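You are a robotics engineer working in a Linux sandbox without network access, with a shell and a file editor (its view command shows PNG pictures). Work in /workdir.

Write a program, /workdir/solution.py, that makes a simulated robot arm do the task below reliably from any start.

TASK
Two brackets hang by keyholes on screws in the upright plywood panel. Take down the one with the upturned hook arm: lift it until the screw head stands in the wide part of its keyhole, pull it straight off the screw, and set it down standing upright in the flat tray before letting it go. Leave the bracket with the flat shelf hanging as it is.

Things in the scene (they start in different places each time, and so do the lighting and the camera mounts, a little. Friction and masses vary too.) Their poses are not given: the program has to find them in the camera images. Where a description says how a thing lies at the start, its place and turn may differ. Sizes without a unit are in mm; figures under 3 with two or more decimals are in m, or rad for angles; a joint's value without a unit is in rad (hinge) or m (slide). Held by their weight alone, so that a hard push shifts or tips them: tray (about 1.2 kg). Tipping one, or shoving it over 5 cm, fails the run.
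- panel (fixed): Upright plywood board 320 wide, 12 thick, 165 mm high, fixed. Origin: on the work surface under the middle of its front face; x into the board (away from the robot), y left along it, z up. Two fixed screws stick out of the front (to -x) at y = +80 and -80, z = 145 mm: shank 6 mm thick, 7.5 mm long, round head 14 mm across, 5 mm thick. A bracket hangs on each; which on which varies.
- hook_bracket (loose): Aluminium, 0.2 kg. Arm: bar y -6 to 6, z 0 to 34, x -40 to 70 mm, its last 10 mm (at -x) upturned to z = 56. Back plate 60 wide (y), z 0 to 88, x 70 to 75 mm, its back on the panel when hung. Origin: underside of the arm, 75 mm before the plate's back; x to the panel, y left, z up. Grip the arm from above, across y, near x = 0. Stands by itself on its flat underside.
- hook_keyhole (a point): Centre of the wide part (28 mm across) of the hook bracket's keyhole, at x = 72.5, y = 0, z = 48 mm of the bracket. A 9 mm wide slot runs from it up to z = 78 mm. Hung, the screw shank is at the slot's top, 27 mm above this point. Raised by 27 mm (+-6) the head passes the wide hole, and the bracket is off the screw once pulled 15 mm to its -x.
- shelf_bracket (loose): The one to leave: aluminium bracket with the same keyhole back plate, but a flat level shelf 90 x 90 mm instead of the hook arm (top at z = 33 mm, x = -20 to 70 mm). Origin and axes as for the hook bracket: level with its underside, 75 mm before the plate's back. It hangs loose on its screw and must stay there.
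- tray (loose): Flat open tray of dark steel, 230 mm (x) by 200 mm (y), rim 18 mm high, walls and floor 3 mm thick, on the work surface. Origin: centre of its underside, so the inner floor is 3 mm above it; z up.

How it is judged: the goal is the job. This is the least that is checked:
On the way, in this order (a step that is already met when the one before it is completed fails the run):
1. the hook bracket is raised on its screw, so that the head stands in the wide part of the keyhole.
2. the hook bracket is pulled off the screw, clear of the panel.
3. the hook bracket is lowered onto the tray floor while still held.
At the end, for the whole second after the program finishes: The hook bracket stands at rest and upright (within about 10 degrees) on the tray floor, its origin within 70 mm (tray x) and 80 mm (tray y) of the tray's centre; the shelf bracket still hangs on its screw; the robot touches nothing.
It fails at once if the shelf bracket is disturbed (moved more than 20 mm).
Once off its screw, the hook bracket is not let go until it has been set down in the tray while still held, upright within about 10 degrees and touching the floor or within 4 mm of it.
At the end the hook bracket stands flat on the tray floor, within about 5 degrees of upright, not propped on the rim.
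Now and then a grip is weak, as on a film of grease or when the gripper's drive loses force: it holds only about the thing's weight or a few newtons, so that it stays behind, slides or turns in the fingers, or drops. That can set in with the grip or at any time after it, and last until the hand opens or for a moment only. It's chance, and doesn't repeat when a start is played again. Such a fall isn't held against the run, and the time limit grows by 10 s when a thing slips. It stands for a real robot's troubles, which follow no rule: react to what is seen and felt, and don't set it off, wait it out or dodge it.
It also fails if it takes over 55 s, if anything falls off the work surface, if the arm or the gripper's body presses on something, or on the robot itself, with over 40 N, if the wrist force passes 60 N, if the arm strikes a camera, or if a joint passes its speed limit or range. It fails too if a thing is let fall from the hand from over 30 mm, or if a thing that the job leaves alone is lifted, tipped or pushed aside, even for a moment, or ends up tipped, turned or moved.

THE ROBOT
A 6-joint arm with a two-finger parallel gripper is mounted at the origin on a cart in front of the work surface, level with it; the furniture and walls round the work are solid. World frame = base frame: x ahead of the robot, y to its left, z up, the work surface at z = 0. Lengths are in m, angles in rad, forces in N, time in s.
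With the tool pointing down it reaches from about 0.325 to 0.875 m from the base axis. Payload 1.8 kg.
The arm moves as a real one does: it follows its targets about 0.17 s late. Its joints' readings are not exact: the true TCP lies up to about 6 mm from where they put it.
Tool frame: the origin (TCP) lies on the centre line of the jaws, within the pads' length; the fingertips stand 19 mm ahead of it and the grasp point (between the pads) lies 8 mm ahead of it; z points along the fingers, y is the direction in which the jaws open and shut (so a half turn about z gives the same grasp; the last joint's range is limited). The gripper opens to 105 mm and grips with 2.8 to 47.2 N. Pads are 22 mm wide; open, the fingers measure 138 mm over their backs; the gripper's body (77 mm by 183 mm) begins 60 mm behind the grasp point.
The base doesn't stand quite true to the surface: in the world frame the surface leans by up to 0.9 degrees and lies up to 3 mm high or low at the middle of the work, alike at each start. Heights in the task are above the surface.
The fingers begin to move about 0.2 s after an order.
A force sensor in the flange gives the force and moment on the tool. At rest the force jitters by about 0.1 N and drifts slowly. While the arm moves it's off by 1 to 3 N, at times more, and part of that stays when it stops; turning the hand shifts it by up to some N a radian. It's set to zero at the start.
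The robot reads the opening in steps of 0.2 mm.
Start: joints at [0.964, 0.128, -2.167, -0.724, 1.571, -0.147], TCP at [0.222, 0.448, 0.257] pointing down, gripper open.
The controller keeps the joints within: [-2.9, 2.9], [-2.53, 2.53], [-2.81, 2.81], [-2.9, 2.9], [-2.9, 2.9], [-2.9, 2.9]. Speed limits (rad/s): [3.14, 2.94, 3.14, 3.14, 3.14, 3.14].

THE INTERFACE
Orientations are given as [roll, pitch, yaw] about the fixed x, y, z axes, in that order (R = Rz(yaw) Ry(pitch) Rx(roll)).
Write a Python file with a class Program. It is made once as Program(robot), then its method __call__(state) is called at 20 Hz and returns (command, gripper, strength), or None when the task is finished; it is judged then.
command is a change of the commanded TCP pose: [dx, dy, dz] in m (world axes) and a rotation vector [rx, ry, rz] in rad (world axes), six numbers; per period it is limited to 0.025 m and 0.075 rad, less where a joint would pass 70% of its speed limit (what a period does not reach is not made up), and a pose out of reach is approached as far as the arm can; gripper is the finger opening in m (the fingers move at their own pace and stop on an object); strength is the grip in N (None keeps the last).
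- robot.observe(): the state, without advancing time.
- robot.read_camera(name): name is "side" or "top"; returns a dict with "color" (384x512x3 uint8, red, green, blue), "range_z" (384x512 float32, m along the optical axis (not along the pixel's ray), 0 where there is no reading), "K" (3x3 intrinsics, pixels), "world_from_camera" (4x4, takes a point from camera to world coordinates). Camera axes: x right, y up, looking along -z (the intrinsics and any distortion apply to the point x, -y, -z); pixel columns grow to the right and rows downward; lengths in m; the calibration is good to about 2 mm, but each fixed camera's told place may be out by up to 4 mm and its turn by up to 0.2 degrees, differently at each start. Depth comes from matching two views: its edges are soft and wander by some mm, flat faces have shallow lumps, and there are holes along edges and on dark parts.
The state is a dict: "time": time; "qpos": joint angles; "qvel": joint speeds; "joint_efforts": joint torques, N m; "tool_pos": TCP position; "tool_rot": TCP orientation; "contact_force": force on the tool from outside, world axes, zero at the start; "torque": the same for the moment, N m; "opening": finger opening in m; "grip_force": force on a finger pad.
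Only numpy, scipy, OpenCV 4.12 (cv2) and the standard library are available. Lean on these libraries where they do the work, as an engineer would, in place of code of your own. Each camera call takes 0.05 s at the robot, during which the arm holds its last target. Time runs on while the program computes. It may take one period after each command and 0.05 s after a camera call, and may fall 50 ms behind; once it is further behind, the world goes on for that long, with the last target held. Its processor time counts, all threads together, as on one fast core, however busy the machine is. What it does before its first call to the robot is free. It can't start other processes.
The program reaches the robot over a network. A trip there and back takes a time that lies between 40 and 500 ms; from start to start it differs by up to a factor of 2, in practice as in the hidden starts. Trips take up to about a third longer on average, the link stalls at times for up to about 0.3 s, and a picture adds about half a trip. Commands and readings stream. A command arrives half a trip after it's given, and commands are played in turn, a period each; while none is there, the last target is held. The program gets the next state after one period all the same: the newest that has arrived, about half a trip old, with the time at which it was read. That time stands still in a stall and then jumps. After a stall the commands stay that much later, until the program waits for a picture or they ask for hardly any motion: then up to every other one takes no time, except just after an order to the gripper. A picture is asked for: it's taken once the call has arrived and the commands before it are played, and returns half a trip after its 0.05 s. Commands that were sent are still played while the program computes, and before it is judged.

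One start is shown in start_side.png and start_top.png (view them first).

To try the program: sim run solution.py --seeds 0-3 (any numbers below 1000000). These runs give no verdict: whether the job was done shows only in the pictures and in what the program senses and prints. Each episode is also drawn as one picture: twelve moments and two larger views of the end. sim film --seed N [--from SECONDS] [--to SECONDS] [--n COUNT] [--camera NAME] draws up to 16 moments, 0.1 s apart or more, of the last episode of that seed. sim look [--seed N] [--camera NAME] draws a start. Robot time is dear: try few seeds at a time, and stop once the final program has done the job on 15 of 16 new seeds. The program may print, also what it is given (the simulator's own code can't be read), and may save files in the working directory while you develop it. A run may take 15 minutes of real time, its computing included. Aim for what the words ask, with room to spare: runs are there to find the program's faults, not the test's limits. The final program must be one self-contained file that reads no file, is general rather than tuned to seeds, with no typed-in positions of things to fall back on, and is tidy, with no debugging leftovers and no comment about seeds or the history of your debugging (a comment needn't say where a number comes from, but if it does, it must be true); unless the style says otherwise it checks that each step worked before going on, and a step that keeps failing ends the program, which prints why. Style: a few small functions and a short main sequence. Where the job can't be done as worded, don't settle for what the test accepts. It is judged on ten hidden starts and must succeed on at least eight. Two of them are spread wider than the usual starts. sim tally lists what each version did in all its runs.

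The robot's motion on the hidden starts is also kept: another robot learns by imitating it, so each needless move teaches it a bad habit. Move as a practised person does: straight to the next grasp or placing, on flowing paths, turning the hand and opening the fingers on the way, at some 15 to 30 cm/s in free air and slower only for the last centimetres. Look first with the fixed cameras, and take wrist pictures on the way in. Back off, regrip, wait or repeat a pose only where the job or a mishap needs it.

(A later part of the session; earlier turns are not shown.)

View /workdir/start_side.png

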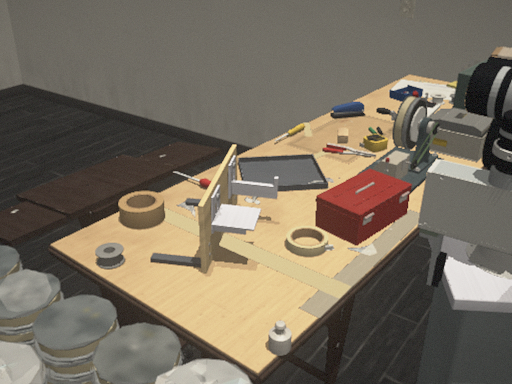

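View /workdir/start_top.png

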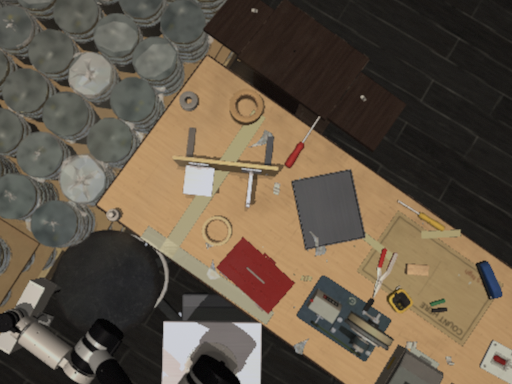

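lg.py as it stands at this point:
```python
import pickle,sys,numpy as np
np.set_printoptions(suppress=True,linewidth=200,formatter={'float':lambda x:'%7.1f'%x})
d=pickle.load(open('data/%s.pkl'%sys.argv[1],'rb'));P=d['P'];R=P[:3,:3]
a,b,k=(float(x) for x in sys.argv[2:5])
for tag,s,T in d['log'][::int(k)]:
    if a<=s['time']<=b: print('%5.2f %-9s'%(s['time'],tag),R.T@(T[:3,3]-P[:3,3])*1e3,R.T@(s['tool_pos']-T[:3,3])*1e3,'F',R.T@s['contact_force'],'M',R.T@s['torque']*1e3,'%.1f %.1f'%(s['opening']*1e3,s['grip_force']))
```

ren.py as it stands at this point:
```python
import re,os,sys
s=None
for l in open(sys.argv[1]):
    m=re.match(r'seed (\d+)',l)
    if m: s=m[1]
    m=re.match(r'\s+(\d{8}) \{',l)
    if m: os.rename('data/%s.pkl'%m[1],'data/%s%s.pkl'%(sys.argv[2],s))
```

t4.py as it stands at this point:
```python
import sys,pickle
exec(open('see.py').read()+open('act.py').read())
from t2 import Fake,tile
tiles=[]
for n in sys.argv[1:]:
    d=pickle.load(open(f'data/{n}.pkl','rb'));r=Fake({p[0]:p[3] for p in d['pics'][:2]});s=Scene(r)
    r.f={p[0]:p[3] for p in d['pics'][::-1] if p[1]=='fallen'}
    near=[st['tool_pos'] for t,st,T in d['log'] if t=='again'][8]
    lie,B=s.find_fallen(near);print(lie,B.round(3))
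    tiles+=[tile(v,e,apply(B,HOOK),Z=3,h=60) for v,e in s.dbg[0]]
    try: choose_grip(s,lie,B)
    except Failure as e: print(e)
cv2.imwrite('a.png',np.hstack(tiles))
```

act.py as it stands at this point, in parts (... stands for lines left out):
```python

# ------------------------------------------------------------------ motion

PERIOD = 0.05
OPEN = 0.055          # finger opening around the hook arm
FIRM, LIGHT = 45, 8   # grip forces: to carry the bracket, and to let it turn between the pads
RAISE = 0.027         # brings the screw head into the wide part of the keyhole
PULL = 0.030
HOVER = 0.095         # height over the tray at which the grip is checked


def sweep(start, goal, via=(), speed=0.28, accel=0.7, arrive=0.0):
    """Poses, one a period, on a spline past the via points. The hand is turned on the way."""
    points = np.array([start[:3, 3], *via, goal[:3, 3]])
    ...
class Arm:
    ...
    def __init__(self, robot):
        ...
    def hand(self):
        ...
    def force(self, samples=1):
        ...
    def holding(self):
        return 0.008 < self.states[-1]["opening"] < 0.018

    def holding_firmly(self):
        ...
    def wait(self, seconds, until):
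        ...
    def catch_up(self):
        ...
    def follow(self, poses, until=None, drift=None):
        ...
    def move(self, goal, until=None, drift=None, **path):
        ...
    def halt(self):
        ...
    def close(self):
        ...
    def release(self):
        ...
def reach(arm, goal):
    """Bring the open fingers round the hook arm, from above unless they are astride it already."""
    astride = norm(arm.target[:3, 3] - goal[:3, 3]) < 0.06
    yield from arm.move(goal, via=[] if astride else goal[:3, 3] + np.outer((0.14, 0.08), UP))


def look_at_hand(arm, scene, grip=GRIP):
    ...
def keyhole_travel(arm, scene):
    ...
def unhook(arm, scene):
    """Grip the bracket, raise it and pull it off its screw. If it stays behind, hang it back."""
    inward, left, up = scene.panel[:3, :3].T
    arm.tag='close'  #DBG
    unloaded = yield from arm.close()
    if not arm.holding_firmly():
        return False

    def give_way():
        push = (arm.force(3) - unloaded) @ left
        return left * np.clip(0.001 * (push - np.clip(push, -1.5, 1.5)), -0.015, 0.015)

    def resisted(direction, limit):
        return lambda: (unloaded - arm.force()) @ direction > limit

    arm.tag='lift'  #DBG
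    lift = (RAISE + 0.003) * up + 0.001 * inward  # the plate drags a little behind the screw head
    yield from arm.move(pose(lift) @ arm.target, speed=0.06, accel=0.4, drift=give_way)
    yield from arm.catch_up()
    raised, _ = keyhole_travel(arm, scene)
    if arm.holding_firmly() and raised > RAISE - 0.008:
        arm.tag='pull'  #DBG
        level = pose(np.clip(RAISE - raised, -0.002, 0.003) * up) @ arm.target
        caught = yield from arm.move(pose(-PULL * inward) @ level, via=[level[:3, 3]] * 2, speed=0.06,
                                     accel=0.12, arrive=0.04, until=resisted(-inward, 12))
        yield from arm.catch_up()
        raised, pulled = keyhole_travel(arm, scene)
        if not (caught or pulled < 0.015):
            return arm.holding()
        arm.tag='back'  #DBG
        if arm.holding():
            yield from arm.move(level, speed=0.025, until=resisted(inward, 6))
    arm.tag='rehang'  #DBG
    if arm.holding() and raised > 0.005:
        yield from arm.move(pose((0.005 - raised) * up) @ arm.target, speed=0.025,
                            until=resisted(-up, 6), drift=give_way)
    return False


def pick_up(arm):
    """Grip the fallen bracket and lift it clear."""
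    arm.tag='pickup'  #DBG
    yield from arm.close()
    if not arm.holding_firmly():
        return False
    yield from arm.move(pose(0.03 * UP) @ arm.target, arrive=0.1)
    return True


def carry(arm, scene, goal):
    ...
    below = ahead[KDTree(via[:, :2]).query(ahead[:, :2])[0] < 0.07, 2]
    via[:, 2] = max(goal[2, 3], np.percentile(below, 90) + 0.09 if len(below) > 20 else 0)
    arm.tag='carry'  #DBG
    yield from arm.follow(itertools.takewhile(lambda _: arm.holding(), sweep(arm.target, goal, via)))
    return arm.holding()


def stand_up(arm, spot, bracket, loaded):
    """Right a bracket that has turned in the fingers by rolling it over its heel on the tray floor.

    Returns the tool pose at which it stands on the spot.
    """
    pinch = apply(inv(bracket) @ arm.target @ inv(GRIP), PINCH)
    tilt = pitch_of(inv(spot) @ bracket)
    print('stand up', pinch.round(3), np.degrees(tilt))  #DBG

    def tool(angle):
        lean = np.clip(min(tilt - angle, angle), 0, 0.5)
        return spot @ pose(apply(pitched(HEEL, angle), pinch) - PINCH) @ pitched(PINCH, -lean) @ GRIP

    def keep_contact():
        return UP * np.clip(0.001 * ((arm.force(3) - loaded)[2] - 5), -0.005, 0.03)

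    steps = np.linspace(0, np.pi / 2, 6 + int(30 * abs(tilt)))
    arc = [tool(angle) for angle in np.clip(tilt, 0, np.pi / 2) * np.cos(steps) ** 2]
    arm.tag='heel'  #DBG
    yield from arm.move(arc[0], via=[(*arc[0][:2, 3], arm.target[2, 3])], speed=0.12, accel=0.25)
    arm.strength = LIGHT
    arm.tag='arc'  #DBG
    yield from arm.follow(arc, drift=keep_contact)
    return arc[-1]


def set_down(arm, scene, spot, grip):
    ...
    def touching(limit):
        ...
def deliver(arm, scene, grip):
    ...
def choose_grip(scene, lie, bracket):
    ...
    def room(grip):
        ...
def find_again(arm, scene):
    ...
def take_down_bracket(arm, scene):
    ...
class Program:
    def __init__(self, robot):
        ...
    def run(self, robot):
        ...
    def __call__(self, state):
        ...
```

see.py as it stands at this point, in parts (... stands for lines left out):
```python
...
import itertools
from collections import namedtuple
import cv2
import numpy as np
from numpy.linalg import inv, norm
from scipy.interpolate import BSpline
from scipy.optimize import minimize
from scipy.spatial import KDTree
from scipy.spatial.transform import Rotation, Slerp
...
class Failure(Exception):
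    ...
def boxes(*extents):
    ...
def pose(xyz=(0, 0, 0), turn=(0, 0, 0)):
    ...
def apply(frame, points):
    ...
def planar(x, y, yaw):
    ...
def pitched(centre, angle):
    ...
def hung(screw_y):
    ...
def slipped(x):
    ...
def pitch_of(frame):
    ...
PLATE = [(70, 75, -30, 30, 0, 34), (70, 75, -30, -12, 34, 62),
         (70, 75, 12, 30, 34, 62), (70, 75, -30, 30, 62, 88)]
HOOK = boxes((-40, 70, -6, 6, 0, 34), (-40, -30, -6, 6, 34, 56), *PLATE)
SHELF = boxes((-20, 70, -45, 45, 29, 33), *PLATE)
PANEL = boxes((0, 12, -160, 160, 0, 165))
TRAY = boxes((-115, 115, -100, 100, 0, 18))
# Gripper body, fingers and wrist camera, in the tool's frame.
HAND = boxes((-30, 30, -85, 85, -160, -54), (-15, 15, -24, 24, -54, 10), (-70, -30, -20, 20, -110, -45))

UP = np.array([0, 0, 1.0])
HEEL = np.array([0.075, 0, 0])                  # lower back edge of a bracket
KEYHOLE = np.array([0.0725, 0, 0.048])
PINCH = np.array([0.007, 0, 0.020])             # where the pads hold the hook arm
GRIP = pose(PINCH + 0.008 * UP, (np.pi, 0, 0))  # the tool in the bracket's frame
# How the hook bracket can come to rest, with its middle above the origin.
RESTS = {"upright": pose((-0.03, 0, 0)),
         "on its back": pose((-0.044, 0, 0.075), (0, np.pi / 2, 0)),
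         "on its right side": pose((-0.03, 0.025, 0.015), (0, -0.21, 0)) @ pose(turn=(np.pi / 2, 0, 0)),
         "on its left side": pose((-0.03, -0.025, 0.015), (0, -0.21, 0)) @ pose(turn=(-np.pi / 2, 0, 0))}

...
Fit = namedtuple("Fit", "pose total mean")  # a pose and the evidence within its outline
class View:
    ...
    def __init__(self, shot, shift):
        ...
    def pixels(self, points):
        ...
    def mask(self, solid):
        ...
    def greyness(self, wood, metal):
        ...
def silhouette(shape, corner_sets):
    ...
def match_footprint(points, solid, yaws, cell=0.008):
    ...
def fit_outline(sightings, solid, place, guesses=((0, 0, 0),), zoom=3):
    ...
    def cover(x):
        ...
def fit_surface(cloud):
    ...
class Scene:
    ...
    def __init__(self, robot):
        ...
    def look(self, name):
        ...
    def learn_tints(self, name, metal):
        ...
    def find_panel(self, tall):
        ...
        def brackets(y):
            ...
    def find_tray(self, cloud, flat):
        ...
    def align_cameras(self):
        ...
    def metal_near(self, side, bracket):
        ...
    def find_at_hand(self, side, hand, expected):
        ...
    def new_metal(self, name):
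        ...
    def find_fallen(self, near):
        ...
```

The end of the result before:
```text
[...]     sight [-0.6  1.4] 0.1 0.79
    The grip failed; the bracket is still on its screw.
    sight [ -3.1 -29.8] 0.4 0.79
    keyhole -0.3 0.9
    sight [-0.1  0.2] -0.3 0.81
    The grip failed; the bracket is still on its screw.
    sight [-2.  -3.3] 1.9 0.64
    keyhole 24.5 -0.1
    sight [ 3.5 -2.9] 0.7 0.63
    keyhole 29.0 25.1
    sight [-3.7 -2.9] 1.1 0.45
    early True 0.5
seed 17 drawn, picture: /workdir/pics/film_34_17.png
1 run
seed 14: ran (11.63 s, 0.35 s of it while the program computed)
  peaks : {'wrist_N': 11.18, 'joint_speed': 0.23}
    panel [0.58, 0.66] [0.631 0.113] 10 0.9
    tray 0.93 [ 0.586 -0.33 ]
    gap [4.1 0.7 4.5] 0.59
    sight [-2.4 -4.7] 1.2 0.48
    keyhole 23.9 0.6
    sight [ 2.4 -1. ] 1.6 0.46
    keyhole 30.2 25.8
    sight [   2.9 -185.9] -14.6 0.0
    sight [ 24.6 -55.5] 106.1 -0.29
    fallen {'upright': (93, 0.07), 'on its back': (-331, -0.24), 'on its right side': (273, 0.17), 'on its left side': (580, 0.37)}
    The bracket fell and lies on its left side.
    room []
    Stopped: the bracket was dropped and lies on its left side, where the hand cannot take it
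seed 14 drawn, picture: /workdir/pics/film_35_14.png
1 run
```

```bash
cd /workdir; python3 lg.py d10 3.5 15 2 | cut -c1-175; echo; python3 lg.py d17 5 11 2
```

```bash
cd /workdir; sed -i "s/if t=='again'\]\[8\]/if t=='carry'][-1]/" t4.py; python3 t4.py d10 d14
```

View /workdir/a.png

```text
 3.50 close     [  -68.8    80.0    95.9] [    1.8     0.8     2.9] F [    1.5     1.9     0.6] M [  -64.2    61.8   -12.1] 21.9 0.0
 3.60 lift      [  -68.8    80.0    98.0] [    1.8     0.7     0.6] F [    2.7     0.9     1.1] M [ -238.0  -230.0   -86.4] 11.9 44.8
 3.70 lift      [  -68.6    80.0   103.1] [    1.6     0.7    -4.7] F [    4.9     0.6     2.8] M [ -223.6  -602.8   -63.0] 11.9 44.8
 3.81 lift      [  -68.4    80.0   108.8] [    1.3     0.7   -10.3] F [    6.2     0.9     3.3] M [ -227.2  -805.6   -49.7] 11.9 44.8
 3.91 lift      [  -68.2    80.0   114.4] [    1.2     0.7   -16.0] F [    6.4     0.5     3.6] M [ -229.4  -825.9   -50.2] 11.9 44.8
 4.01 lift      [  -68.0    80.0   119.8] [   -0.0     0.5   -20.3] F [   12.1     0.9    -0.0] M [ -225.7 -1432.3   -37.9] 11.9 44.8
 4.11 lift      [  -67.9    80.0   123.5] [   -1.4    -0.2   -20.7] F [   12.5     1.8    -4.9] M [ -111.8 -1212.1    30.2] 11.9 45.0
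 4.21 lift      [  -67.9    80.0   125.5] [   -1.9    -0.4   -17.4] F [   13.2     2.0    -4.3] M [  -59.5 -1482.7    61.7] 11.9 45.0
 4.30 lift      [  -67.8    80.0   125.9] [   -2.5    -0.5   -13.2] F [   14.0     2.4    -3.9] M [   -8.4 -1625.1    83.4] 11.9 45.0
 4.41 pull      [  -70.8    79.3   121.1] [   -0.2    -0.0    -4.2] F [   14.7     1.7    -4.3] M [   -3.3 -1705.4    80.2] 11.9 45.0
 4.80 back      [  -70.1    79.5   123.0] [   -1.6    -0.3    -2.8] F [   14.3     2.0    -4.0] M [   45.0 -1746.8   115.3] 11.9 45.0
 4.80 back      [  -69.2    79.7   125.2] [   -2.4    -0.5    -5.0] F [   14.3     2.0    -4.0] M [   45.0 -1746.8   115.3] 11.9 45.0
 4.80 back      [  -68.4    79.9   127.4] [   -3.3    -0.7    -7.2] F [   14.3     2.0    -4.0] M [   45.0 -1746.8   115.3] 11.9 45.0
 5.12 back      [  -67.8    80.0   128.9] [   -3.4    -0.7    -7.9] F [    6.4     1.5    -2.7] M [  -91.4  -686.5     5.9] 11.9 45.0
 5.22 rehang    [  -67.8    80.0   126.8] [   -3.4    -0.7    -5.8] F [    6.7     1.5    -2.4] M [  -70.2  -679.5    12.1] 11.9 45.0
 5.33 rehang    [  -67.8    80.0   124.3] [   -3.4    -0.8    -3.3] F [    6.7     1.7    -2.9] M [  -74.9  -676.0     7.8] 11.9 45.0
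 5.42 rehang    [  -67.8    80.0   121.9] [   -3.6    -0.8    -1.1] F [   10.6     1.5    -1.7] M [  -54.2 -1369.4    64.8] 11.9 45.0
 5.53 rehang    [  -67.8    80.0   119.4] [   -4.2    -0.9     1.8] F [   14.8     2.3    -4.6] M [   20.4 -1725.8    86.0] 11.9 45.0
 5.54 rehang    [  -67.8    80.0   117.8] [   -4.2    -0.9     3.7] F [   13.4     1.8    -4.4] M [  -19.0 -1558.7    76.6] 11.9 45.0
 5.72 again     [  -67.8    80.0   117.8] [   -4.6    -0.9     4.0] F [    0.8    -0.1    -0.9] M [ -330.6    46.0  -130.6] 11.9 45.0
 5.83 again     [  -67.8    80.0   117.8] [   -3.3    -0.6     5.0] F [    1.3     1.4    -2.3] M [  -35.7    67.2    -6.8] 11.9 45.0
 5.92 again     [  -67.8    80.0   117.8] [   -2.0    -0.4     5.6] F [    1.6     2.1    -1.9] M [  -51.6    93.4     6.4] 11.9 45.0
 6.02 again     [  -67.8    80.0   117.8] [   -0.7    -0.2     4.5] F [    1.4     2.1    -1.6] M [  -63.3   112.3     0.2] 11.9 45.0
 6.12 again     [  -67.8    80.0   117.8] [   -0.8    -0.3     1.3] F [   -1.4     1.9    -1.5] M [  -35.6   383.5    51.3] 11.9 45.0
 6.22 again     [  -67.8    80.0   117.8] [   -0.5    -0.2     0.4] F [    1.1     1.4    -0.1] M [  -82.0    33.5    -5.1] 13.9 0.0
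 6.33 again     [  -67.8    80.0   117.8] [    0.6    -0.0     1.3] F [    1.7     1.8     0.2] M [  -49.7    53.7     2.9] 29.5 0.0
 6.42 reach     [  -67.9    80.0   116.8] [    0.7    -0.0     2.3] F [    1.1     1.6    -0.1] M [  -61.7    31.7    -8.9] 47.8 0.0
 6.88 reach     [  -68.2    80.0   110.4] [    1.0    -0.0     8.7] F [    1.7     1.8     0.1] M [  -61.0    24.6    -6.3] 55.1 0.0
 6.94 reach     [  -68.5    80.0   102.5] [    1.4    -0.0    16.6] F [    1.7     1.9     0.3] M [  -55.5    29.9    -6.5] 55.1 0.0
 7.08 reach     [  -68.8    80.0    97.6] [    2.6     0.1    19.7] F [    1.9     2.1     0.1] M [  -48.9    23.8    -0.9] 55.1 0.0
 7.17 reach     [  -68.8    80.0    95.9] [    3.1     0.1    17.1] F [    1.5     1.8    -0.2] M [  -62.5    56.1    -7.4] 55.1 0.0
 7.28 close     [  -68.8    80.0    95.9] [    3.9     0.2    11.6] F [    1.6     1.2     0.4] M [  -77.9    53.6    -5.4] 55.1 0.0
 7.38 close     [  -68.8    80.0    95.9] [    3.1    -0.1     5.5] F [    1.5     2.0    -0.2] M [  -59.6    44.4    -6.9] 55.1 0.0
 7.47 close     [  -68.8    80.0    95.9] [    1.5    -0.4     1.5] F [    1.4     2.1    -0.0] M [  -73.1    56.6   -19.6] 55.1 0.0
 7.58 close     [  -68.8    80.0    95.9] [    1.2    -0.4     1.1] F [    1.4     2.1    -0.0] M [  -77.4    50.4   -28.1] 53.7 0.0
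 7.67 close     [  -68.8    80.0    95.9] [    1.0    -0.5     1.0] F [    1.7     1.9     0.4] M [  -55.7    51.5    -4.2] 38.8 0.0
 7.78 close     [  -68.8    80.0    95.9] [    0.8    -0.5     0.9] F [    1.9     1.8     0.4] M [  -50.8    49.4    -6.8] 20.3 0.0
 7.88 lift      [  -68.8    80.0    96.5] [    0.6    -0.0     0.3] F [    4.1     1.2     0.6] M [ -116.3  -349.3   -30.4] 11.9 44.8
 7.97 lift      [  -68.7    80.0   100.3] [    0.4     0.3    -3.5] F [    3.9     0.2    -0.7] M [ -256.7  -287.1   -92.7] 11.9 44.8
 8.07 lift      [  -68.5    80.0   106.0] [    0.3     0.4    -9.2] F [    4.3    -0.3    -0.5] M [ -307.9  -348.5  -121.8] 11.9 44.8
 8.18 lift      [  -68.3    79.9   111.6] [    0.1     0.5   -14.8] F [    4.3     0.0    -0.5] M [ -315.2  -333.1  -139.3] 11.9 44.8
 8.28 lift      [  -68.1    79.9   117.2] [   -0.5     0.4   -19.8] F [    7.0     0.4    -3.5] M [ -231.4  -502.0   -79.5] 11.9 44.8
 8.38 lift      [  -68.0    79.8   121.9] [   -1.3     0.4   -20.2] F [   10.9    -0.4    -4.7] M [ -395.0  -961.4  -118.3] 11.9 44.9
 8.47 lift      [  -67.9    79.7   124.7] [   -1.7     0.5   -17.3] F [   11.5    -1.5    -4.6] M [ -505.1 -1095.2  -157.8] 11.9 45.0
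 8.57 lift      [  -67.8    79.5   125.9] [   -2.3     0.8   -13.0] F [   14.6     2.0    -4.1] M [  -35.5 -1599.9    84.8] 11.9 45.0
 8.89 back      [  -70.8    80.0   122.8] [   -0.1     0.4     0.1] F [    0.9     1.9    -2.2] M [  -57.8    67.6    -6.3] 11.9 45.0
 9.15 back      [  -69.7    79.8   124.9] [    0.4     0.9     0.3] F [    1.6     2.1    -2.1] M [  -50.6    95.0     2.5] 11.9 45.0
 9.25 back      [  -68.6    79.6   126.9] [    0.3     1.3    -0.6] F [    1.8     1.6    -1.9] M [  -40.9    68.7    -4.5] 11.9 45.0
 9.35 back      [  -67.8    79.5   128.2] [   -0.4     1.4    -2.0] F [    1.4     1.6    -2.6] M [  -34.7    75.8    -3.6] 11.9 45.0
 9.45 rehang    [  -67.8    79.5   126.1] [   -0.4     1.4     0.2] F [    1.6     1.7    -2.4] M [  -22.3    79.0    -0.1] 11.9 45.0
 9.55 rehang    [  -67.8    79.5   123.6] [   -1.6     1.2     2.2] F [    0.9     1.9    -2.8] M [  -37.5   110.1    -3.4] 11.9 45.0
 9.65 rehang    [  -67.8    79.5   121.1] [   -1.8     1.2     5.2] F [    1.8     2.2    -2.5] M [  -25.3    52.0     9.8] 11.9 45.0
 9.74 rehang    [  -67.8    79.5   118.6] [   -1.8     1.2     7.6] F [    1.3     1.6    -2.6] M [  -50.0    93.6   -10.0] 11.9 45.0
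 9.85 rehang    [  -67.8    79.5   116.2] [   -1.8     1.2     9.6] F [    0.8     2.0    -2.4] M [  -43.4   122.6   -14.6] 11.9 45.0
 9.95 rehang    [  -67.8    79.5   113.7] [   -0.9     1.3     9.9] F [    1.4     2.0    -1.7] M [  -63.2    90.4    -2.6] 11.9 45.0
10.05 rehang    [  -67.8    79.5   111.3] [   -0.7     1.2     8.5] F [    1.1     1.8    -2.3] M [  -62.9    91.2    -4.9] 11.9 45.0
10.15 again     [  -67.8    79.5   110.7] [   -0.4     1.2     5.9] F [    1.6     1.5    -1.9] M [  -53.6   102.8     2.4] 11.9 45.0
10.25 again     [  -67.8    79.5   110.7] [    0.0     1.3     3.5] F [    1.6     1.2    -1.8] M [  -45.7    93.3     6.8] 11.9 45.0
10.35 again     [  -67.8    79.5   110.7] [    0.4     1.3     1.8] F [    0.5    -0.0     0.4] M [ -340.9   123.0  -117.3] 11.9 45.0
10.45 again     [  -67.8    79.5   110.7] [    0.5     1.3     1.4] F [    2.2     1.7    -0.9] M [  -61.7    -0.9   -11.0] 13.3 0.0
10.55 again     [  -67.8    79.5   110.7] [    0.7     1.4     1.6] F [    1.4     1.9     0.1] M [  -55.0    32.0    -0.5] 27.9 0.0
10.65 reach     [  -67.9    79.5   109.7] [    0.8     1.4     2.7] F [    1.4     1.9    -0.0] M [  -56.8    50.1   -11.0] 46.6 0.0
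10.90 reach     [  -68.4    79.8   103.1] [    1.3     1.1     9.3] F [    1.4     2.1    -0.1] M [  -63.6    28.3    -5.5] 54.9 0.0
11.01 reach     [  -68.7    79.9    97.8] [    1.6     0.9    14.3] F [    1.3     1.9    -0.5] M [  -61.6    62.7    -6.2] 55.1 0.0
11.11 reach     [  -68.8    80.0    95.9] [    2.7     1.0    14.5] F [    1.3     1.9     0.9] M [  -67.8    54.4   -12.2] 55.1 0.0
11.21 close     [  -68.8    80.0    95.9] [    3.1     1.0     9.1] F [    1.6     2.2    -0.3] M [  -61.2    45.0    15.0] 55.1 0.0
11.31 close     [  -68.8    80.0    95.9] [    1.7     0.7     3.0] F [    1.8     1.4    -0.2] M [  -65.8    49.9    -2.9] 55.1 0.0
11.41 close     [  -68.8    80.0    95.9] [    0.7     0.5     0.5] F [    1.4     1.9    -0.2] M [  -66.0    51.4    -0.2] 55.1 0.0
11.51 close     [  -68.8    80.0    95.9] [    0.7     0.5     0.6] F [    1.9     2.0     0.4] M [  -42.7    44.6    -4.8] 47.2 0.0
11.61 close     [  -68.8    80.0    95.9] [    0.5     0.4     0.5] F [    2.0     2.0     0.1] M [  -53.1    38.5    -2.1] 29.7 0.0
11.71 lift      [  -68.8    80.0    96.5] [    0.3     0.4    -0.2] F [    2.3     0.3    -0.7] M [ -354.0   -17.7    24.3] 11.9 45.3
11.81 lift      [  -68.7    80.0   100.3] [    0.2     0.4    -4.0] F [    2.5     0.5    -0.1] M [ -212.3  -129.4   -78.5] 11.9 44.7
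11.91 lift      [  -68.5    80.0   106.0] [   -0.0     0.3    -9.7] F [    2.7     0.6    -0.1] M [ -201.0  -148.8   -65.2] 11.9 44.7
12.00 lift      [  -68.3    79.9   111.6] [   -0.2     0.4   -15.3] F [    2.0    -1.0    -1.5] M [ -392.5    34.0  -174.2] 11.9 20.7
12.11 lift      [  -68.1    79.8   117.2] [   -1.0     0.4   -18.2] F [    1.9    -0.4    -1.8] M [ -374.7    52.4  -155.2] 11.9 17.7
12.21 lift      [  -68.0    79.7   121.9] [   -1.6     0.6   -16.9] F [    1.9    -0.7    -1.6] M [ -285.9    46.0  -121.0] 11.9 17.7
12.31 lift      [  -67.9    79.7   124.7] [   -2.2     0.7   -13.2] F [    1.5     0.5    -1.7] M [ -149.2    20.9   -51.0] 11.9 17.7
12.41 lift      [  -67.8    79.7   125.9] [   -3.1     0.6    -9.1] F [    1.2     1.3    -1.3] M [  -72.8    87.9   -11.9] 11.7 17.7
12.68 again     [  -67.8    79.7   125.9] [   -0.1     0.1     0.5] F [    1.7     1.6    -0.1] M [  -63.3    24.3    -9.1] 0.4 0.0
12.78 again     [  -67.8    79.7   125.9] [   -0.1     0.1     0.5] F [    1.6     1.9    -0.0] M [  -56.3    43.1    -0.7] 0.4 0.0
12.88 again     [  -67.8    79.7   125.9] [    0.0     0.1     0.6] F [    1.6     1.8     0.3] M [  -51.5    23.0   -10.6] 0.4 0.0
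12.96 again     [  -67.8    79.7   125.9] [    0.1     0.2     0.6] F [    1.9     2.1    -0.0] M [  -45.3    40.6    -5.9] 4.6 0.0
12.96 again     [  -67.8    79.7   125.9] [    0.1     0.2     0.6] F [    1.9     2.1    -0.0] M [  -45.3    40.6    -5.9] 4.6 0.0
13.18 reach     [  -67.9    79.7   124.8] [    0.3     0.2     1.8] F [    1.5     2.0     0.0] M [  -48.5    39.9   -12.1] 44.6 0.0
13.58 reach     [  -68.1    79.8   117.6] [    0.6     0.1     9.0] F [    1.5     1.8    -0.3] M [  -56.8    36.6    -7.6] 55.1 0.0
13.68 reach     [  -68.5    79.9   107.2] [    0.9    -0.0    19.4] F [    1.7     2.0    -0.2] M [  -55.5    32.3     9.0] 55.1 0.0
13.78 reach     [  -68.7    80.0   100.1] [    1.6    -0.0    26.4] F [    1.2     1.6    -0.0] M [  -66.4    77.8    19.7] 55.1 0.0
13.88 reach     [  -68.8    80.0    96.5] [    4.4     0.3    26.3] F [    1.8     2.1     0.6] M [  -43.7    39.5     0.0] 55.1 0.0
13.98 close     [  -68.8    80.0    95.9] [    4.7     0.2    16.0] F [    1.1     1.8     0.6] M [  -62.5    19.5    -5.3] 55.1 0.0
14.08 close     [  -68.8    80.0    95.9] [    2.3    -0.3     5.7] F [    1.2     1.4    -0.8] M [  -57.2    53.0    13.7] 55.1 0.0
14.18 close     [  -68.8    80.0    95.9] [    1.2    -0.6     1.4] F [    1.6     1.8    -0.3] M [  -65.4    48.2    -3.4] 55.1 0.0
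14.28 close     [  -68.8    80.0    95.9] [    1.2    -0.6     1.2] F [    1.7     2.1     0.5] M [  -53.0    38.7   -12.6] 53.7 0.0
14.38 close     [  -68.8    80.0    95.9] [    1.1    -0.6     1.2] F [    1.3     2.2     0.3] M [  -57.9    37.0    -7.7] 38.8 0.0
14.48 close     [  -68.8    80.0    95.9] [    0.9    -0.6     1.2] F [    1.4     2.1    -0.4] M [  -54.0    51.5    -7.7] 20.3 0.0
14.58 lift      [  -68.8    80.0    98.0] [    0.8    -0.7    -1.0] F [    2.8     2.1     0.0] M [  -20.1  -166.2     8.4] 11.9 45.0
14.68 lift      [  -68.6    80.0   103.1] [    0.6    -0.7    -6.1] F [    2.5     2.1     0.0] M [  -52.2  -164.0     9.2] 11.9 45.0
14.78 lift      [  -68.4    80.0   108.8] [    0.4    -0.7   -11.8] F [    2.5     2.2    -0.5] M [  -23.7  -163.0     8.1] 11.9 45.0
14.88 lift      [  -68.2    80.0   114.4] [    0.1    -0.7   -17.0] F [    3.7     1.9    -2.4] M [  -27.2  -125.1    24.6] 11.9 45.0
14.97 lift      [  -68.0    80.0   119.8] [   -0.9    -0.8   -19.2] F [   12.0     1.8    -4.6] M [  -33.8 -1088.8    58.7] 11.9 45.0

 5.06 pull      [  -75.7   -80.0   128.7] [    7.7     0.2    -1.2] F [    0.9    -0.8    -2.9] M [   16.8   418.0    72.3] 12.1 2.8
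 5.16 pull      [  -80.8   -80.0   128.8] [   13.4    -0.1     1.4] F [   -1.8    -1.0    -3.2] M [   23.1   896.0    51.1] 12.1 2.8
 5.26 pull      [  -86.4   -80.0   128.9] [   16.6    -0.1     2.4] F [    3.0    -0.7    -1.8] M [   25.8    92.0   101.7] 12.1 2.8
 5.36 pull      [  -91.4   -80.0   128.9] [   15.3     0.3     1.3] F [    6.3    -0.5    -1.7] M [    3.2  -556.5    88.6] 12.1 2.8
 5.46 pull      [  -95.8   -80.0   128.9] [   15.4     0.3     2.5] F [    8.2    -0.7    -0.2] M [   -0.2  -843.2    93.2] 12.1 2.8
 5.56 pull      [  -97.8   -80.0   128.9] [   11.9     0.3     2.4] F [    7.8    -1.3    -0.3] M [  -32.0  -847.1    79.0] 12.1 2.8
 5.79 back      [  -95.7   -80.0   128.9] [    1.0     0.3     2.7] F [    7.7    -0.4    -0.4] M [  -10.6  -829.4    77.6] 12.1 2.8
 5.89 back      [  -93.2   -80.0   128.9] [   -2.2     0.3     2.7] F [    8.3    -0.1    -0.2] M [  -16.5  -851.8    83.2] 12.1 2.8
 5.92 back      [  -90.7   -80.0   128.9] [   -4.7     0.3     2.7] F [    7.8    -0.7    -0.5] M [  -20.0  -803.7    84.1] 12.1 2.8
 6.09 back      [  -88.2   -80.0   128.9] [   -7.2     0.3     2.7] F [    7.9    -0.4    -0.0] M [  -20.7  -818.7    88.2] 12.1 2.8
 6.19 back      [  -85.7   -80.0   128.9] [   -9.6     0.3     2.7] F [    3.8    -0.0    -1.5] M [    9.0   -80.0    99.6] 12.1 2.8
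 6.29 back      [  -83.3   -80.0   128.9] [  -11.5     0.2     2.6] F [   -1.8     0.1    -3.4] M [   98.6   856.2   102.3] 12.1 2.8
 6.39 back      [  -80.8   -80.0   128.9] [  -10.5    -0.2     3.1] F [   -1.2    -0.5    -2.4] M [   28.9   767.6    73.1] 12.1 2.8
 6.49 back      [  -78.3   -80.0   128.9] [   -9.9    -0.5     2.2] F [   -1.0    -0.8    -2.7] M [   48.0   798.7    77.7] 12.1 2.8
 6.59 back      [  -75.8   -80.0   128.9] [   -9.8    -0.8     1.2] F [   -1.3    -0.4    -2.8] M [   24.6   817.4    75.5] 12.1 2.8
 6.69 back      [  -73.4   -80.0   128.9] [   -9.7    -1.1     0.8] F [   -2.2    -0.8    -3.5] M [   55.3   862.1   119.4] 12.1 2.8
 6.79 back      [  -70.9   -80.0   128.9] [   -9.5    -1.4     0.8] F [   -2.0    -0.4    -3.1] M [   30.8   839.7    93.9] 12.1 2.8
 6.89 back      [  -76.0   -81.3   129.7] [   -1.6    -0.3     0.2] F [   -3.1    -0.3    -1.1] M [  167.2  1073.3   138.0] 12.1 2.8
 6.98 rehang    [  -76.0   -81.3   127.8] [    0.7    -0.6     2.1] F [   -2.3    -0.1    -1.7] M [  159.3  1060.9   133.9] 12.1 2.8
 7.09 rehang    [  -76.0   -81.3   125.6] [    3.4    -0.9     4.4] F [   -2.9    -0.4    -1.0] M [  121.9  1089.4   147.9] 12.1 2.8
 7.19 rehang    [  -76.0   -81.3   123.4] [    4.5    -0.8     6.6] F [   -0.1    -1.2    -2.2] M [  -25.2   589.3   120.9] 12.1 2.8
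 7.29 rehang    [  -76.0   -81.3   121.9] [    4.5    -0.8     8.0] F [    1.5    -0.8    -2.0] M [   14.8   284.1   126.1] 12.1 2.8
 7.39 again     [  -76.0   -81.3   121.9] [    3.4    -0.7     7.8] F [    2.4    -0.7    -1.7] M [   30.9   252.6   116.7] 12.1 2.8
 7.49 again     [  -76.0   -81.3   121.9] [    2.5    -0.6     6.4] F [    2.4    -0.3    -1.9] M [   -8.6   234.2   111.8] 12.1 2.8
 7.59 again     [  -76.0   -81.3   121.9] [    1.4     0.1     3.3] F [    2.5    -0.7    -2.3] M [    0.8   222.1   106.5] 12.1 3.4
 7.69 again     [  -76.0   -81.3   121.9] [    0.6     0.6     1.1] F [    2.4    -0.8    -2.3] M [   14.8   227.1   100.1] 12.1 3.4
 7.79 again     [  -76.0   -81.3   121.9] [    0.9     0.7     1.3] F [    2.8    -0.7     0.5] M [    2.2   111.5   109.3] 19.7 0.0
 7.89 again     [  -76.0   -81.3   121.9] [    1.0     0.7     1.4] F [    2.7    -0.5     0.4] M [   -8.8   104.3    98.0] 37.4 0.0
 8.24 reach     [  -75.1   -81.2   118.6] [   -0.8     0.6     4.2] F [    2.4    -1.1     0.4] M [  -10.7   117.4   103.4] 55.1 0.0
 8.33 reach     [  -72.7   -80.7   109.9] [   -3.2     0.1    12.8] F [    2.9    -1.0     0.3] M [  -10.2   111.1    95.7] 55.1 0.0
 8.44 reach     [  -70.6   -80.3   102.3] [   -4.6    -0.3    19.9] F [    2.0    -0.6     0.7] M [   -9.1   107.7   112.0] 55.1 0.0
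 8.47 reach     [  -69.3   -80.1    97.6] [   -5.7    -0.6    23.8] F [    1.9    -0.4     0.8] M [   -8.3   103.4    94.6] 55.1 0.0
 8.64 reach     [  -68.8   -80.0    95.9] [   -6.7     0.1    10.1] F [    2.5    -1.1     0.5] M [    4.1   109.2    98.0] 55.1 0.0
 8.74 close     [  -68.8   -80.0    95.9] [   -5.4     0.6     3.3] F [    2.6    -0.4     0.0] M [    7.0    94.9    87.6] 55.1 0.0
 8.84 close     [  -68.8   -80.0    95.9] [   -2.7     0.6     0.7] F [    2.9    -0.3     0.0] M [    2.8    90.5   104.0] 55.1 0.0
 8.94 close     [  -68.8   -80.0    95.9] [   -1.3     0.6     0.1] F [    2.1    -0.9     0.2] M [    7.3    93.0    97.9] 55.1 0.0
 9.04 close     [  -68.8   -80.0    95.9] [   -0.4     0.5     0.7] F [    3.0    -0.9     0.6] M [    4.6   121.6   101.6] 49.6 0.0
 9.14 close     [  -68.8   -80.0    95.9] [   -0.0     0.5     1.0] F [    2.3    -1.1     0.4] M [    0.8   116.2   106.1] 32.8 0.0
 9.23 close     [  -68.8   -80.0    95.9] [    0.1     0.5     1.0] F [    2.3    -0.8     0.6] M [   -5.0    91.0    91.7] 15.5 0.0
 9.34 lift      [  -68.8   -80.0    98.0] [    0.1     0.4    -1.0] F [    3.5    -0.6     0.2] M [    1.0   -75.6   102.8] 11.9 44.9
 9.44 lift      [  -68.6   -80.0   103.1] [   -0.1     0.4    -6.2] F [    3.2    -0.6    -0.2] M [  -14.6   -48.5   103.1] 11.9 44.9
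 9.54 lift      [  -68.4   -80.0   108.8] [   -0.3     0.4   -11.9] F [    3.2    -0.5    -0.2] M [   61.4   -17.0   117.4] 11.9 10.7
 9.64 lift      [  -68.2   -80.0   114.4] [   -0.2     0.4   -17.1] F [    2.9    -0.5    -1.0] M [   49.5    54.1   122.6] 11.9 10.2
 9.74 lift      [  -68.0   -80.0   119.8] [   -0.9     0.4   -19.1] F [    2.6    -0.4    -0.9] M [   13.0   120.2   100.9] 11.9 10.2
 9.84 lift      [  -67.9   -80.0   123.5] [   -0.3     0.5   -15.3] F [    3.1    -1.2    -0.1] M [   38.2   116.2   114.1] 11.9 10.2
 9.94 lift      [  -67.9   -80.0   125.5] [    0.3     0.5   -10.0] F [    2.4    -1.0    -0.4] M [   32.9   119.6    94.0] 11.7 10.2
10.04 again     [  -67.8   -80.0   125.9] [    0.7     0.5    -4.5] F [    2.0    -0.4     0.3] M [   14.6   103.5   105.3] 2.8 0.0
10.31 again     [  -67.8   -80.0   125.9] [    0.4     0.6     0.9] F [    2.8    -0.4     0.1] M [   15.3   102.0    93.5] 0.4 0.0
10.41 again     [  -67.8   -80.0   125.9] [    0.2     0.6     0.7] F [    2.4    -0.9     0.3] M [    5.7   113.6    99.9] 0.4 0.0
10.51 again     [  -67.8   -80.0   125.9] [    0.1     0.6     0.6] F [    2.8    -0.7    -0.0] M [   12.8    93.1   121.6] 3.6 0.0
10.61 again     [  -67.8   -80.0   125.9] [    0.1     0.6     0.6] F [    2.9    -1.1     0.2] M [   -0.5   111.9   100.7] 19.7 0.0
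10.71 again     [  -67.8   -80.0   125.9] [    0.1     0.7     0.6] F [    2.7    -0.9     0.2] M [   13.3   115.6   103.6] 38.4 0.0
10.93 reach     [  -68.0   -80.0   122.0] [    0.3     0.7     4.4] F [    2.7    -0.4    -0.1] M [   14.3   113.5    96.4] 54.9 0.0
```

```text
panel [0.8, 0.59] [0.611 0.029] -5 0.84
tray 0.95 [ 0.466 -0.35 ]
gap [-0.6  0.1 -1.1] 0.79
fallen {'upright': (470, 0.42), 'on its back': (180, 0.12), 'on its right side': (647, 0.55), 'on its left side': (410, 0.35)}
on its right side [[ 0.95  -0.197 -0.242  0.427]
 [-0.239  0.036 -0.97  -0.151]
 [ 0.2    0.98  -0.013  0.016]
 [ 0.     0.     0.     1.   ]]
room []
the bracket was dropped and lies on its right side, where the hand cannot take it
panel [0.58, 0.66] [0.631 0.113] 10 0.9
tray 0.93 [ 0.586 -0.33 ]
gap [4.1 0.7 4.5] 0.59
fallen {'upright': (92, 0.07), 'on its back': (-331, -0.24), 'on its right side': (273, 0.17), 'on its left side': (582, 0.37)}
on its left side [[ 0.89   0.181 -0.418  0.532]
 [ 0.407  0.097  0.908  0.024]
 [ 0.205 -0.979  0.013  0.017]
 [ 0.     0.     0.     1.   ]]
room []
the bracket was dropped and lies on its left side, where the hand cannot take it
```

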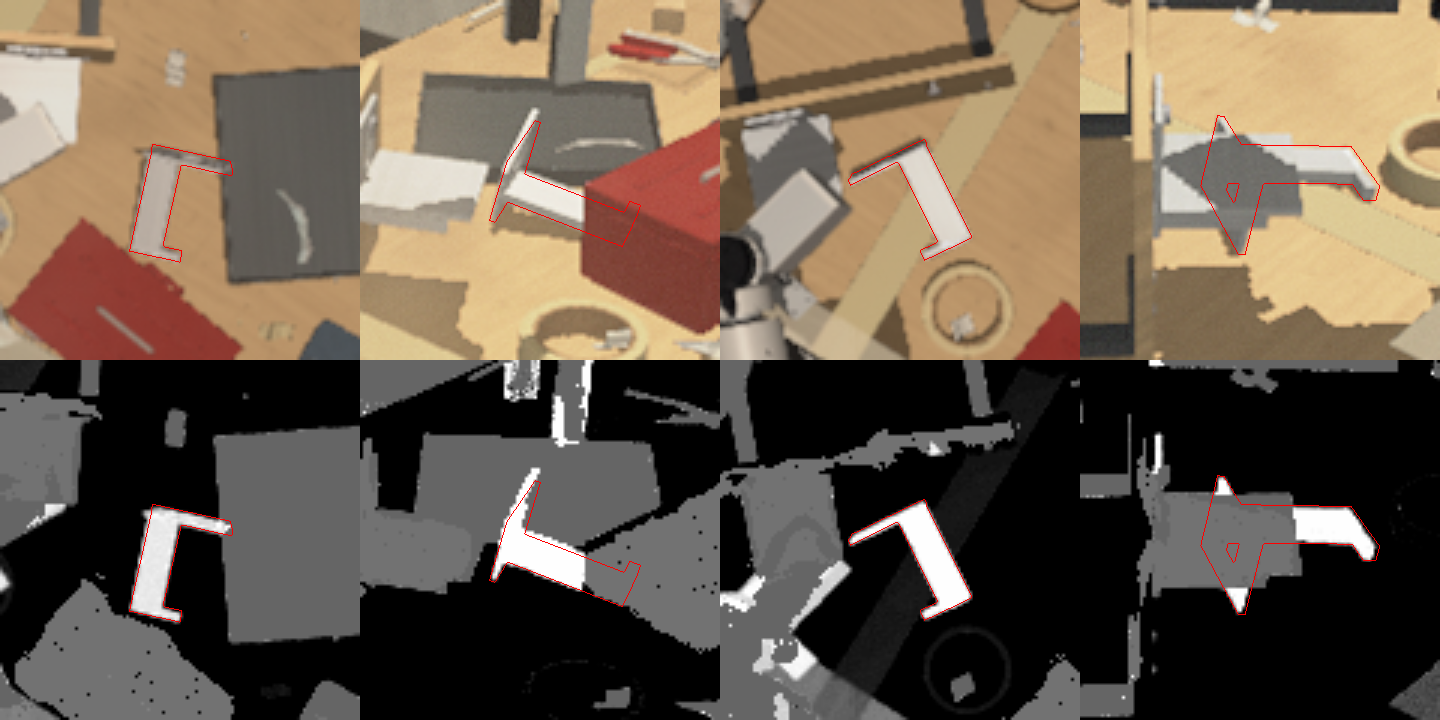

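```bash
cd /workdir; python3 - <<'E'
def rep(s,a,b):
    assert a in s,a
    return s.replace(a,b)
s=open('act.py').read()
s=rep(s,'0.008 < self.states[-1]["opening"]','0.003 < self.states[-1]["opening"]')
s=rep(s,'''    lift = (RAISE + 0.003) * up + 0.001 * inward  # the plate drags a little behind the screw head
    yield from arm.move(pose(lift) @ arm.target, speed=0.06, accel=0.4, drift=give_way)''',
'''    # Friction in the joints leaves the rising hand low and drawn back, so aim a little high and inward.
    lift = (RAISE + 0.003) * up + 0.003 * inward
    yield from arm.move(pose(lift) @ arm.target, speed=0.06, accel=0.4, drift=give_way)''')
s=rep(s,"resisted(-inward, 12)","resisted(-inward, 18)")
s=rep(s,"PULL = 0.030","PULL = 0.035          # takes the plate well past the screw head")
a=s.index("def stand_up");b=s.index("class Program")
s=s[:a]+'''def stand_up(arm, spot, grip, bracket, loaded):
    """Right a bracket that has turned in the fingers by rolling it over its heel on the tray floor.

    Returns the tool pose at which it stands on the spot.
    """
    pinch = apply(inv(bracket) @ arm.target, PADS)
    tilt = np.clip(pitch_of(inv(spot) @ bracket), 0, np.pi / 2)
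    print('stand up', pinch.round(3), np.degrees(tilt))  #DBG

    def tool(angle):
        lean = min(tilt - angle, angle, 0.3)  # turning along at first keeps the heel from skidding
        pads = pose(apply(pitched(HEEL, angle), pinch), (0, -lean, 0))
        return spot @ pads @ pose(-apply(grip, PADS)) @ grip

    def keep_contact():
        return UP * np.clip(0.001 * ((arm.force(3) - loaded)[2] - 6), -0.005, 0.03)

    arc = [tool(tilt * np.cos(phase) ** 2) for phase in np.linspace(0, np.pi / 2, 6 + int(30 * tilt))]
    arm.tag='heel'  #DBG
    yield from arm.move(arc[0], via=[(*arc[0][:2, 3], arm.target[2, 3])], speed=0.12, accel=0.25)
    arm.strength = LIGHT
    arm.tag='arc'  #DBG
    yield from arm.follow(arc, drift=keep_contact)
    return arc[-1]


def set_down(arm, scene, spot, grip):
    """Lower the bracket onto the spot. True if it meets the floor at the height of an upright one."""
    loaded = arm.force(9)
    bracket = look_at_hand(arm, scene, grip)
    slip = np.eye(4) if bracket is None else grip @ inv(arm.target) @ bracket

    def touching(limit):
        return lambda: (arm.force() - loaded)[2] > limit or not arm.holding()

    if pitch_of(slip) > 0.12 or slip[2, 3] < -0.008:
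        goal = yield from stand_up(arm, spot, grip, bracket, loaded)
    else:
        goal = spot @ pitched(PINCH, np.clip(-pitch_of(slip), -0.2, 0.2)) @ grip
        arm.tag='down'  #DBG
        if (yield from arm.move(pose(0.008 * UP) @ goal, speed=0.15, arrive=0.016, until=touching(5))):
            return False
    arm.tag='touch'  #DBG
    touched = yield from arm.move(pose(-0.02 * UP) @ goal, speed=0.016, until=touching(3))
    print('early', touched, round((arm.hand()-goal)[2,3]*1e3,1))  #DBG
    return touched and arm.holding() and arm.hand()[2, 3] < goal[2, 3] + 0.01


def deliver(arm, scene, grip):
    """Carry the bracket to the middle of the tray and stand it there. False if it was dropped."""
    x, y, _ = floor = apply(scene.tray, 0.003 * UP)
    # A regripped bracket is stood pointing at the robot, which leaves the wrist most room to lean.
    spot = scene.panel.copy() if grip is GRIP else scene.surface @ planar(0, 0, np.arctan2(y, x))
    spot[:3, 3] = floor - 0.02 * spot[:3, 0]
    for _ in range(3):
        arm.strength = FIRM
        if not (yield from carry(arm, scene, pose(HOVER * UP) @ spot @ grip)):
            return False
        if (yield from set_down(arm, scene, spot, grip)):
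            return True
    raise Failure("the bracket does not come to stand on the tray floor")


def regrips(lie):
    """Ways to take a fallen bracket: the tool in its frame (when taken, when stood in the tray)."""
    for half_turn in (planar(0, 0, 0), planar(0, 0, np.pi)):
        if lie == "upright":
            for pitch, along in itertools.product((0, 0.15), (0, 0.015, -0.012)):
                yield (slipped((along, 0, pitch)) @ GRIP @ half_turn,) * 2
        elif lie == "on its back":  # taken by the arm, to be rolled upright in the tray
            for pitch in (-1.0, -1.3, -1.6):
                yield slipped((-0.01, 0, pitch)) @ GRIP @ half_turn, GRIP @ half_turn
        else:  # taken by the plate's upper corner, to be turned upright in the air
            upper = 1 if lie == "on its right side" else -1
            for roll in (0.8, 1.0):
                corner = pose((KEYHOLE[0], 0.016 * upper, 0.072), (-roll * upper, 0, 0))
                yield (corner @ planar(0, 0, np.pi / 2) @ pose(-PINCH) @ GRIP @ half_turn,) * 2


def choose_regrip(scene, lie, bracket):
    """The tool pose and grip for the fallen bracket that leave the hand most room."""
    obstacles = KDTree(scene.obstacles)
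    shell = np.vstack([list(itertools.product(*np.linspace(box[0], box[-1], 9).T)) for box in HAND])

    def room(option):
        tool = option[0]
        facing, _, leaning = tool[:2, 3] @ tool[:2, :3] / norm(tool[:2, 3])
        if facing < -0.7 or leaning > 0.35:
            return 0  # the last joint would be near its stop, or the wrist near the surface
        return min(obstacles.query(apply(tool, shell), k=3)[0][:, -1].min(), 0.025)

    options = [(bracket @ taken, grip) for taken, grip in regrips(lie)]
    print('room', [round(room(g)*1e3) for g in options])  #DBG
    best = max(options, key=room)
    if room(best) < 0.008:
        raise Failure("the hand has no room to take the fallen bracket")
    return best


def still_hanging(arm, scene):
    seen = scene.find_at_hand(scene.look("side"), arm.hand(), scene.hook)
    return seen is not None and norm(apply(seen, KEYHOLE) - apply(scene.hook, KEYHOLE)) < 0.025


def look_for_fallen(arm, scene):
    """Swing the arm out of the top camera's way. Returns the tool pose and grip to take the bracket."""
    lost_at = arm.hand()[:3, 3]
    aside = planar(0, 0, 0.6) @ pose(-0.15 * lost_at) @ arm.target
    aside[2, 3] = arm.home[2, 3]
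    yield from arm.move(aside, via=[(*arm.target[:2, 3], aside[2, 3])] * 2)
    arm.tag='fallen'  #DBG
    lie, bracket = scene.find_fallen(lost_at)
    print(f"The bracket fell and lies {lie}.")
    return choose_regrip(scene, lie, bracket)


def take_down_bracket(arm, scene):
    hanging, tool, grip = True, scene.hook @ GRIP, GRIP
    for _ in range(5):
        arm.tag='reach'  #DBG
        yield from reach(arm, tool)
        taken = yield from (unhook(arm, scene) if hanging else pick_up(arm))
        standing = taken and (yield from deliver(arm, scene, grip))
        arm.tag='release'  #DBG
        yield from arm.release()
        if standing:
            yield from arm.move(pose(0.08 * UP) @ arm.target)
            return
        hanging = hanging and still_hanging(arm, scene)
        if hanging:
            print("The bracket stayed on its screw.")
        else:
            tool, grip = yield from look_for_fallen(arm, scene)
    raise Failure("the grip on the bracket keeps failing")


'''+s[b:]
s=rep(s,"pose(0.03 * UP) @ arm.target, arrive=0.1)","pose(0.09 * UP) @ arm.target, arrive=0.1)")
s=rep(s,"round the hook arm, from above","round the bracket, from above")
open('act.py','w').write(s)
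s=open('see.py').read()
s=rep(s,"GRIP = pose(PINCH + 0.008 * UP, (np.pi, 0, 0))  #","PADS = np.array([0, 0, 0.008])                  # the same point in the tool's frame\nGRIP = pose(PINCH + PADS, (np.pi, 0, 0))        #")
s=rep(s,"(-30, 30, -85, 85,","(-30, 30, -92, 92,")
open('see.py','w').write(s)
E
sed -i 's/choose_grip/choose_regrip/' t4.py; python3 t4.py d10 d14 | grep -E 'room'
# harness: lay the bracket down in a chosen way, then let the program recover
cat > lay.py <<'E'
_deliver=deliver
def deliver(arm,scene,grip):
    if hasattr(arm,'laid'): return (yield from _deliver(arm,scene,grip))
    arm.laid=1
    x,y,_=scene.tray[:3,3];spot=scene.surface@planar(x,y,np.arctan2(y,x)+YAW)
    yield from carry(arm,scene,spot@pose((0,0,.14))@GRIP)
    yield from arm.move(spot@pose(AT,TURN)@pose(-PINCH)@GRIP,speed=.04)
    yield from arm.wait(.3,lambda:False)
    yield from arm.release()
    yield from arm.wait(.3,lambda:False)
    yield from arm.move(arm.target@pose((0,0,-.06)))
    yield from arm.move(pose(.1*UP)@arm.target)
    yield from arm.move(scene.surface@pose((x,y,.2))@GRIP)
    return False
E
t(){ (cat see.py act.py wrap.py lay.py; echo "$3") > dev.py; sim run dev.py --seeds $1 > r.log; grep -v -E '^ +([0-9]{8} \{|printed:)' r.log; python3 ren.py r.log $2; }
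t 10 side "YAW=0;AT=(-.02,0,.05);TURN=(1.1,0,0)"; t 23 back "YAW=1.4;AT=(0,0,.087);TURN=(0,1.2,0)"
```

```text
room [25, 25, 25, 25]
room [3, 3, 3, 3]
the hand has no room to take the fallen bracket
seed 10: ran (28.53 s, 0.57 s of it while the program computed)
  peaks (forces smoothed over 0.04 s; joint_speed as a share of its limit): {'wrist_N': 23.5, 'joint_speed': 0.25}
    panel [0.8, 0.59] [0.611 0.029] -5 0.84
    tray 0.95 [ 0.466 -0.35 ]
    gap [-0.6  0.1 -1.1] 0.79
    sight [-1.9 -4.2] 4.2 0.63
    keyhole 20.9 -3.3
    sight [-1.5 -3.6] 3.7 0.57
    keyhole 25.1 31.6
    sight [ 8.8 10.1] -22.0 -0.96
    sight [ 25.9 -27.5] -21.5 -0.97
    fallen {'upright': (805, 0.73), 'on its back': (448, 0.36), 'on its right side': (574, 0.52), 'on its left side': (550, 0.45)}
    The bracket fell and lies upright.
    room [25, 25, 25, 25, 25, 25, 0, 0, 0, 0, 0, 0]
    sight [-5.3  5.1] -0.8 0.22
    sight [-4.8  5.4] -0.3 0.22
    early True -1.6
seed 10 drawn, picture: /workdir/pics/film_36_10.png
1 run
seed 23: ran (36.73 s, 0.67 s of it while the program computed)
  peaks (forces smoothed over 0.04 s; joint_speed as a share of its limit): {'wrist_N': 16.3, 'joint_speed': 0.5}
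    panel [0.56, 0.65] [ 0.604 -0.014] -9 0.91
    tray 0.93 [ 0.498 -0.382]
    gap [-1.1  0.2  0.8] 0.83
    sight [-0.7 -1.5] 1.5 0.63
    keyhole 26.9 -3.1
    sight [2.2 0.6] 1.0 0.61
    keyhole 29.7 29.4
    sight [-98.5 244.4] -142.5 0.0
    sight [ 73.2 -97.5] -23.6 -0.0
    fallen {'upright': (639, 0.57), 'on its back': (1074, 0.85), 'on its right side': (605, 0.49), 'on its left side': (658, 0.54)}
    The bracket fell and lies on its back.
    room [25, 25, 25, 25, 25, 25]
    fallen {'upright': (603, 0.53), 'on its back': (1036, 0.83), 'on its right side': (562, 0.46), 'on its left side': (585, 0.47)}
    The bracket fell and lies on its back.
    room [25, 25, 25, 25, 25, 25]
    sight [ 32.8 -37.5] 54.2 0.19
    sight [12.8 -7.1] 57.9 0.34
    stand up [-0.006  0.     0.013] 57.894135582406264
    early True -2.7
seed 23 drawn, picture: /workdir/pics/film_37_23.png
1 run
```

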